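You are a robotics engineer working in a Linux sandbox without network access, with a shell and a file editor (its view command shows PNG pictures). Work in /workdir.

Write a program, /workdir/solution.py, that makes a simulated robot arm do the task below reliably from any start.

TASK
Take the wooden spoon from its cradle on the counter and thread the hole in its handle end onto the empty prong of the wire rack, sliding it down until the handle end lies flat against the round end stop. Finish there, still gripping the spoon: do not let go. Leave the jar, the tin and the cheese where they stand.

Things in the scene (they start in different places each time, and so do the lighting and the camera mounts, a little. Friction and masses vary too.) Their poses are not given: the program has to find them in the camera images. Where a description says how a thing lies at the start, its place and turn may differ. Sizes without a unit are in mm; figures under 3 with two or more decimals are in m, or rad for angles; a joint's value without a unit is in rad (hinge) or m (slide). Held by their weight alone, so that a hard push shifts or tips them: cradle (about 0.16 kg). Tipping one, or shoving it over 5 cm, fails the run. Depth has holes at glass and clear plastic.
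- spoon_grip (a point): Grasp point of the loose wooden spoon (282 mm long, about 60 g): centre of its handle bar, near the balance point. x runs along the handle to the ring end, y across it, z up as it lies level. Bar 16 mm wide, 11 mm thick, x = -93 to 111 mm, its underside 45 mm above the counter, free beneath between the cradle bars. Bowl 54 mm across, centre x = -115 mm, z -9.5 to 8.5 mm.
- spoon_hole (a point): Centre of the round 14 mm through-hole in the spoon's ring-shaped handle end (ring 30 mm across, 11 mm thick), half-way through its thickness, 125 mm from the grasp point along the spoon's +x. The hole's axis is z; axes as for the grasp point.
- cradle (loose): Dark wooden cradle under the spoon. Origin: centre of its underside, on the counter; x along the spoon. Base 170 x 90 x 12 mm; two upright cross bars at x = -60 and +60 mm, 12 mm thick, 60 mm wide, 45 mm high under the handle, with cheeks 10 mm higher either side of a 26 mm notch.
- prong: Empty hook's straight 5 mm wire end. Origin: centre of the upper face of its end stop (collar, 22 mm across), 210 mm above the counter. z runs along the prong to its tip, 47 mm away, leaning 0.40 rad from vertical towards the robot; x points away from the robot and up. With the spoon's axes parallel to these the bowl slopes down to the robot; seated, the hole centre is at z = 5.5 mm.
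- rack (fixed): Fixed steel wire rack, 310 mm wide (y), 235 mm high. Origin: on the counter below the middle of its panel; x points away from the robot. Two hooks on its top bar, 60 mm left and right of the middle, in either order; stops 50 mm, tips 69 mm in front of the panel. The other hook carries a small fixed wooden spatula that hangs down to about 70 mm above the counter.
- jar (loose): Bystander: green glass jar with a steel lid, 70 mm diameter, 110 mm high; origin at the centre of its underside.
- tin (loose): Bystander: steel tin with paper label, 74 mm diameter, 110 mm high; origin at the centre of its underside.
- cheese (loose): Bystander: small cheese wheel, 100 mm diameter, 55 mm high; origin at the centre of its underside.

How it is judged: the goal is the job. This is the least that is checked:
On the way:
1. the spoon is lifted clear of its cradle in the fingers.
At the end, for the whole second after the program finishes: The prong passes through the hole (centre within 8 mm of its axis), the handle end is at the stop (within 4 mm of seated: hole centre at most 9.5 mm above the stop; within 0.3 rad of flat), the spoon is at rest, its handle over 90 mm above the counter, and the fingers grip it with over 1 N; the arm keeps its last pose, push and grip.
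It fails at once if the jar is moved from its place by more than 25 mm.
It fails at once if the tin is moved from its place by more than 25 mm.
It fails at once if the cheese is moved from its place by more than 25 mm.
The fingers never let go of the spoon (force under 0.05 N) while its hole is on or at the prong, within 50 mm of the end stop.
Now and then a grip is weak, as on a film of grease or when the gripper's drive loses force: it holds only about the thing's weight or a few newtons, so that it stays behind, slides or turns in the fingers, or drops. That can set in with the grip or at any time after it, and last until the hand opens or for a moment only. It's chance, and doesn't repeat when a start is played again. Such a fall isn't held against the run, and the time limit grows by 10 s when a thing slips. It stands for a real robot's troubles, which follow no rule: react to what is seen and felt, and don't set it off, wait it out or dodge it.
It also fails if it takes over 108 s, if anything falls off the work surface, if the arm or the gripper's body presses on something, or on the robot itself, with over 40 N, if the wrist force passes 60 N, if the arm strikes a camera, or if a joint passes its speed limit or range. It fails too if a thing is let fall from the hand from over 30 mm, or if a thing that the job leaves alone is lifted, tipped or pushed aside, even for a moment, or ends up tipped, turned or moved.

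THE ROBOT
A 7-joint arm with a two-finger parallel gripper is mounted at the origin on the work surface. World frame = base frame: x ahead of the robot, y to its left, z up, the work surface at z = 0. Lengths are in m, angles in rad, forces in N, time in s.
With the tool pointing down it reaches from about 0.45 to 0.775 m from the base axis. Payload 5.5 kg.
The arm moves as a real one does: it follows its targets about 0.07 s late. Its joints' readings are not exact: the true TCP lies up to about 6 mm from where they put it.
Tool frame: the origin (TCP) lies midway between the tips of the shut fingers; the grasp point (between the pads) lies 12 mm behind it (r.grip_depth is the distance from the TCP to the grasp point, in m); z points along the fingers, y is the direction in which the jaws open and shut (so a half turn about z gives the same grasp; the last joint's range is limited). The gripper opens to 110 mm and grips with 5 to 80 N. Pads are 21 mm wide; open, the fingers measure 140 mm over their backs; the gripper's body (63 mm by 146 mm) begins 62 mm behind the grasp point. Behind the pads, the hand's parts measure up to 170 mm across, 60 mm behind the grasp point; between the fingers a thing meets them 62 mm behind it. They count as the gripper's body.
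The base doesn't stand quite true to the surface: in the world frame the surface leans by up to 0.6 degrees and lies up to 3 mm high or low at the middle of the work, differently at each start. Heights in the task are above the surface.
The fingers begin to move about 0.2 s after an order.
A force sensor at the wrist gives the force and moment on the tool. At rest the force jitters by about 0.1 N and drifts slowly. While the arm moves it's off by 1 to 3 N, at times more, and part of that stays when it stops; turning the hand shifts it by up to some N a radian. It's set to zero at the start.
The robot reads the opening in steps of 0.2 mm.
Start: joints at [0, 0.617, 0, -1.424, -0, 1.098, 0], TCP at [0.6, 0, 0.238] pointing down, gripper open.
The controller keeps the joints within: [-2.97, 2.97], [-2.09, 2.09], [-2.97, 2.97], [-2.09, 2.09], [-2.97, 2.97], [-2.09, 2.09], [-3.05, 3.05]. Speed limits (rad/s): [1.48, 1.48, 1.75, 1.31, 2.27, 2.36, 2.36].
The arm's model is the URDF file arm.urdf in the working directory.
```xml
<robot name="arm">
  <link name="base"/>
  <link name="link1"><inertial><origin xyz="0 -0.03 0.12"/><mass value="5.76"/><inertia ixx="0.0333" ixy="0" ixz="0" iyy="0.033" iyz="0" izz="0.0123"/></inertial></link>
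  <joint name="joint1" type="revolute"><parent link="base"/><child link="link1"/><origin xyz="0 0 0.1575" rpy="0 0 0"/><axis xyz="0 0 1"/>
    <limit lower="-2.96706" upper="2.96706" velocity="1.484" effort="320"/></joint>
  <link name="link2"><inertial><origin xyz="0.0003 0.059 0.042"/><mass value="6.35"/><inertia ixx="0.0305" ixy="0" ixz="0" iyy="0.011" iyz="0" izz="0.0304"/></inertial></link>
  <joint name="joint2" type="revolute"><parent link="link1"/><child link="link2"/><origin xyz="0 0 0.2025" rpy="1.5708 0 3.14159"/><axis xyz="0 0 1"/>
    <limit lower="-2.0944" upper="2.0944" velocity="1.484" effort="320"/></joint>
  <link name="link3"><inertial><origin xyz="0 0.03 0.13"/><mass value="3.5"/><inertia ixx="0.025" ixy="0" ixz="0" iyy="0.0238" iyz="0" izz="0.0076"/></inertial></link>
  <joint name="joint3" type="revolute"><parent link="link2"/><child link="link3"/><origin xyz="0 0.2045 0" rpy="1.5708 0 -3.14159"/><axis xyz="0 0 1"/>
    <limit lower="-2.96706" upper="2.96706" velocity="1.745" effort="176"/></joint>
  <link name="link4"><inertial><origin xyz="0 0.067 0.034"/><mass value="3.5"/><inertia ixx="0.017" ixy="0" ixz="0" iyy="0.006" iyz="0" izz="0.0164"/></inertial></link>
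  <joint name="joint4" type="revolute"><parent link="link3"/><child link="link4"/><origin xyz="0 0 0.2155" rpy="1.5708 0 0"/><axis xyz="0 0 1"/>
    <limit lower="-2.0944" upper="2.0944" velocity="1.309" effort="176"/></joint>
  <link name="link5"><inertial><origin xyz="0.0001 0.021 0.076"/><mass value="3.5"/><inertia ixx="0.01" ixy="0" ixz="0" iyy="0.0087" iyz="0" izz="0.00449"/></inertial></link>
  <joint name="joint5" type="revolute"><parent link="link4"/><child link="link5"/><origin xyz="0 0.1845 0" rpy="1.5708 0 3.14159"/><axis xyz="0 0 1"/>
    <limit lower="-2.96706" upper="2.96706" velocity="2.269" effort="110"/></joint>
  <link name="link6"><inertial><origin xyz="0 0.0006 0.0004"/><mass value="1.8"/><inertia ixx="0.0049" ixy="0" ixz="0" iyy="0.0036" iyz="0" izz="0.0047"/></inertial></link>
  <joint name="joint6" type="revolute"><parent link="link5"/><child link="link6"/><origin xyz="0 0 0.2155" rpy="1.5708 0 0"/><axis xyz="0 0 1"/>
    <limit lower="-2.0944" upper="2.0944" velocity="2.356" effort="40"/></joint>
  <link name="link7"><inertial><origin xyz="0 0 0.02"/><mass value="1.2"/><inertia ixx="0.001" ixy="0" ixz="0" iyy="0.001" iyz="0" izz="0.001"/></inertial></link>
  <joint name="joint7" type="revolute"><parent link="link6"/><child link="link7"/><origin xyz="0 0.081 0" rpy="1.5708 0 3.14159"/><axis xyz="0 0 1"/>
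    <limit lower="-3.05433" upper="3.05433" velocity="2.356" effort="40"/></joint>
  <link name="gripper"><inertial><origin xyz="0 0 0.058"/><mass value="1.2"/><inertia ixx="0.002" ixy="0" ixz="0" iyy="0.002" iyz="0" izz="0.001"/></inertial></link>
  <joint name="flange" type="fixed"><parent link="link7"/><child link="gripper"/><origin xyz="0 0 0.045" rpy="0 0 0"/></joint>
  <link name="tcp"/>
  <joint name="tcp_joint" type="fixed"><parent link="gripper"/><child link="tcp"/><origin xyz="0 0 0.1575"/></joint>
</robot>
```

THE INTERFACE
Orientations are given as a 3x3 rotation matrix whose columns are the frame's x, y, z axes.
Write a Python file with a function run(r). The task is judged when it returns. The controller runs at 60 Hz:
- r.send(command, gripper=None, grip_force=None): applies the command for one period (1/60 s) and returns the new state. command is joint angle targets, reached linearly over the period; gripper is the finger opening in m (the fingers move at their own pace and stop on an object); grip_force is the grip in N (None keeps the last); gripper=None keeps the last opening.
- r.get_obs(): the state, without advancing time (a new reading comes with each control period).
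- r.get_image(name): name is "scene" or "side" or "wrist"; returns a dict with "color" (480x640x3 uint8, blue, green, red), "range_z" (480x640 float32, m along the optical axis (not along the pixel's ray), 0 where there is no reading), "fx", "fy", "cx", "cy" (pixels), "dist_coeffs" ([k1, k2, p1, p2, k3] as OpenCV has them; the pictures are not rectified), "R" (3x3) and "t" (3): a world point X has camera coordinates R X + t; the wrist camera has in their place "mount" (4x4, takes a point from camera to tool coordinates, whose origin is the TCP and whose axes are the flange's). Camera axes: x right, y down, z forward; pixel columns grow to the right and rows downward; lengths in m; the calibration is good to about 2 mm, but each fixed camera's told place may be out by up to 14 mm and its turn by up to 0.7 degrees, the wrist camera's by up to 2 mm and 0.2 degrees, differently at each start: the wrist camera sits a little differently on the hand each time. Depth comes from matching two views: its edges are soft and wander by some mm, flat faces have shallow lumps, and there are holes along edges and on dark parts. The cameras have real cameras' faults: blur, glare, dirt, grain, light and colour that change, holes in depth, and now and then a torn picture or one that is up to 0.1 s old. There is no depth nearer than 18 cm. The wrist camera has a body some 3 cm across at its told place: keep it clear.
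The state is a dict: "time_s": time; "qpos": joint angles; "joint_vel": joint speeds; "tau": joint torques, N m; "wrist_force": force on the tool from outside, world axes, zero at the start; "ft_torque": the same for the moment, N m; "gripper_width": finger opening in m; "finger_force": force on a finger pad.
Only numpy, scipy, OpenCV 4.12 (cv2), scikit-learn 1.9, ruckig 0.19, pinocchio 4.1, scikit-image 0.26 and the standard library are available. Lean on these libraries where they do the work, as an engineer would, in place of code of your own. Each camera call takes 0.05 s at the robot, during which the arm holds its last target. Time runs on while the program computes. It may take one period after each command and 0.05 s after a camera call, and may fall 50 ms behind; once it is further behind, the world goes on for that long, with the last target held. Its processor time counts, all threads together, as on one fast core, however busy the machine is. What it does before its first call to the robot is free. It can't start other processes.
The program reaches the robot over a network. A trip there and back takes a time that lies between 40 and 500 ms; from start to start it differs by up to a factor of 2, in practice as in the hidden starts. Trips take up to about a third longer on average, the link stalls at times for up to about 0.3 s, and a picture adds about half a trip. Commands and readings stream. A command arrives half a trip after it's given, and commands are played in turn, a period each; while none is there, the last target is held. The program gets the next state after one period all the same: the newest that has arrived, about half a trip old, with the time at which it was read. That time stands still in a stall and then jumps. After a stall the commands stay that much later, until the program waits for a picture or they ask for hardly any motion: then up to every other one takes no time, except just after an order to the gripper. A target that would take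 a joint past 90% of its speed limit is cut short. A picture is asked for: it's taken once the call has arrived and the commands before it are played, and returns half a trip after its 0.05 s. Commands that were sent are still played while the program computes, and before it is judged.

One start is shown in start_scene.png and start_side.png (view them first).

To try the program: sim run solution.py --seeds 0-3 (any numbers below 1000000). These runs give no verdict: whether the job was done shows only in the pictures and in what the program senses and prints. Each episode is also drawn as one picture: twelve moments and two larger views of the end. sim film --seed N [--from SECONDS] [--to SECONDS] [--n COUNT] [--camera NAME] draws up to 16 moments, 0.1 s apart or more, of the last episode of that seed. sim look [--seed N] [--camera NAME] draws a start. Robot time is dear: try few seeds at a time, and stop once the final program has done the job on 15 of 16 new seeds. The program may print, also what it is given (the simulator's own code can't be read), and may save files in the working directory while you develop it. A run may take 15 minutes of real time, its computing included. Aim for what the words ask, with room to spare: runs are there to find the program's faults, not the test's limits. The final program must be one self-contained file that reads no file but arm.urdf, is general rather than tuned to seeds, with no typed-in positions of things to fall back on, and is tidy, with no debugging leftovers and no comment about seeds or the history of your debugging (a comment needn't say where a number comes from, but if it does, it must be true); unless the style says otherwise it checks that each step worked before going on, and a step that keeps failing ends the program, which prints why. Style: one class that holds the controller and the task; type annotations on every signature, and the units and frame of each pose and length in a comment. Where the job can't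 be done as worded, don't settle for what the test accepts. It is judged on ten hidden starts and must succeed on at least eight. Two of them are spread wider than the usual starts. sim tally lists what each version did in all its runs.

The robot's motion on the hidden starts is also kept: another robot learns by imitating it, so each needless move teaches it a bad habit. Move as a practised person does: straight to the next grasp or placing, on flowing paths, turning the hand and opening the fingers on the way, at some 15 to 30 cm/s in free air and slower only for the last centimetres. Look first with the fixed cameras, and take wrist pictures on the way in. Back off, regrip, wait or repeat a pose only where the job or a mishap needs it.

View /workdir/start_scene.png

View /workdir/start_side.png

```bash
cd /workdir; ls -la; sim --help; sim run --help; sim look --help; sim film --help; nproc; python -V
```

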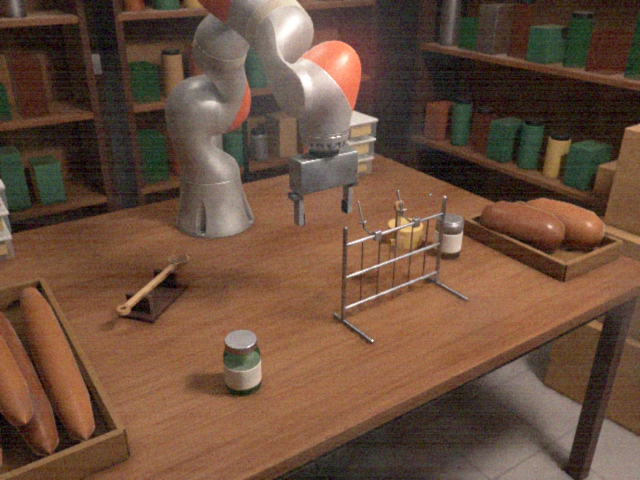

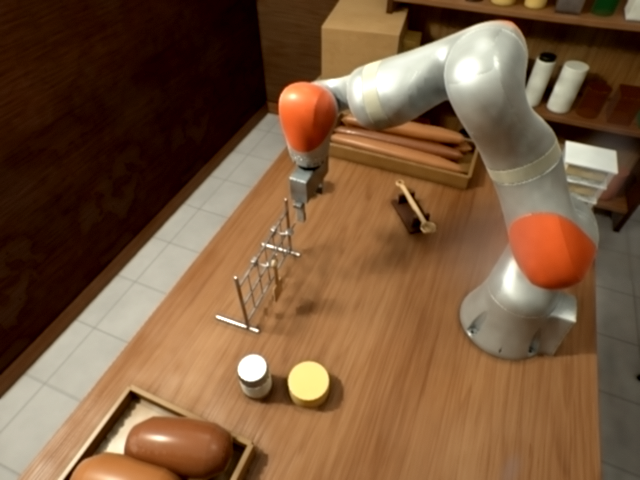

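```text
total 896
drwxr-xr-x  3 agent agent   4096 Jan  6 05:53 .
drwxr-xr-x 23 root  root    4096 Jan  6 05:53 ..
-rw-r--r--  1 agent agent   3287 Jan  1  1970 arm.urdf
drwxr-xr-x  2 agent agent   4096 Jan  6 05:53 pics
-rw-r--r--  1 agent agent 532461 Jan  1  1970 start_scene.png
-rw-r--r--  1 agent agent 366147 Jan  1  1970 start_side.png
usage: sim [-h] {run,look,film,tally} ...

positional arguments:
  {run,look,film,tally}

options:
  -h, --help            show this help message and exit
usage: sim run [-h] [--seeds SEEDS] [--film] program

positional arguments:
  program

options:
  -h, --help     show this help message and exit
  --seeds SEEDS
  --film
usage: sim look [-h] [--seed SEED] [--camera CAMERA]

options:
  -h, --help       show this help message and exit
  --seed SEED
  --camera CAMERA
usage: sim film [-h] [--seed SEED] [--from START] [--to STOP] [--n N]
                [--camera CAMERA]

options:
  -h, --help       show this help message and exit
  --seed SEED
  --from START
  --to STOP
  --n N
  --camera CAMERA
4
Python 3.13.15
```

```bash
cd /workdir; for s in 0 1 2 3 4 5; do sim look --seed $s; done; sim look --seed 0 --camera wrist; ls pics; sim tally
```

```text
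picture: /workdir/pics/look_1.png
picture: /workdir/pics/look_2.png
picture: /workdir/pics/look_3.png
picture: /workdir/pics/look_4.png
picture: /workdir/pics/look_5.png
picture: /workdir/pics/look_6.png
picture: /workdir/pics/look_7.png
look_1.png
look_2.png
look_3.png
look_4.png
look_5.png
look_6.png
look_7.png
no runs yet
```

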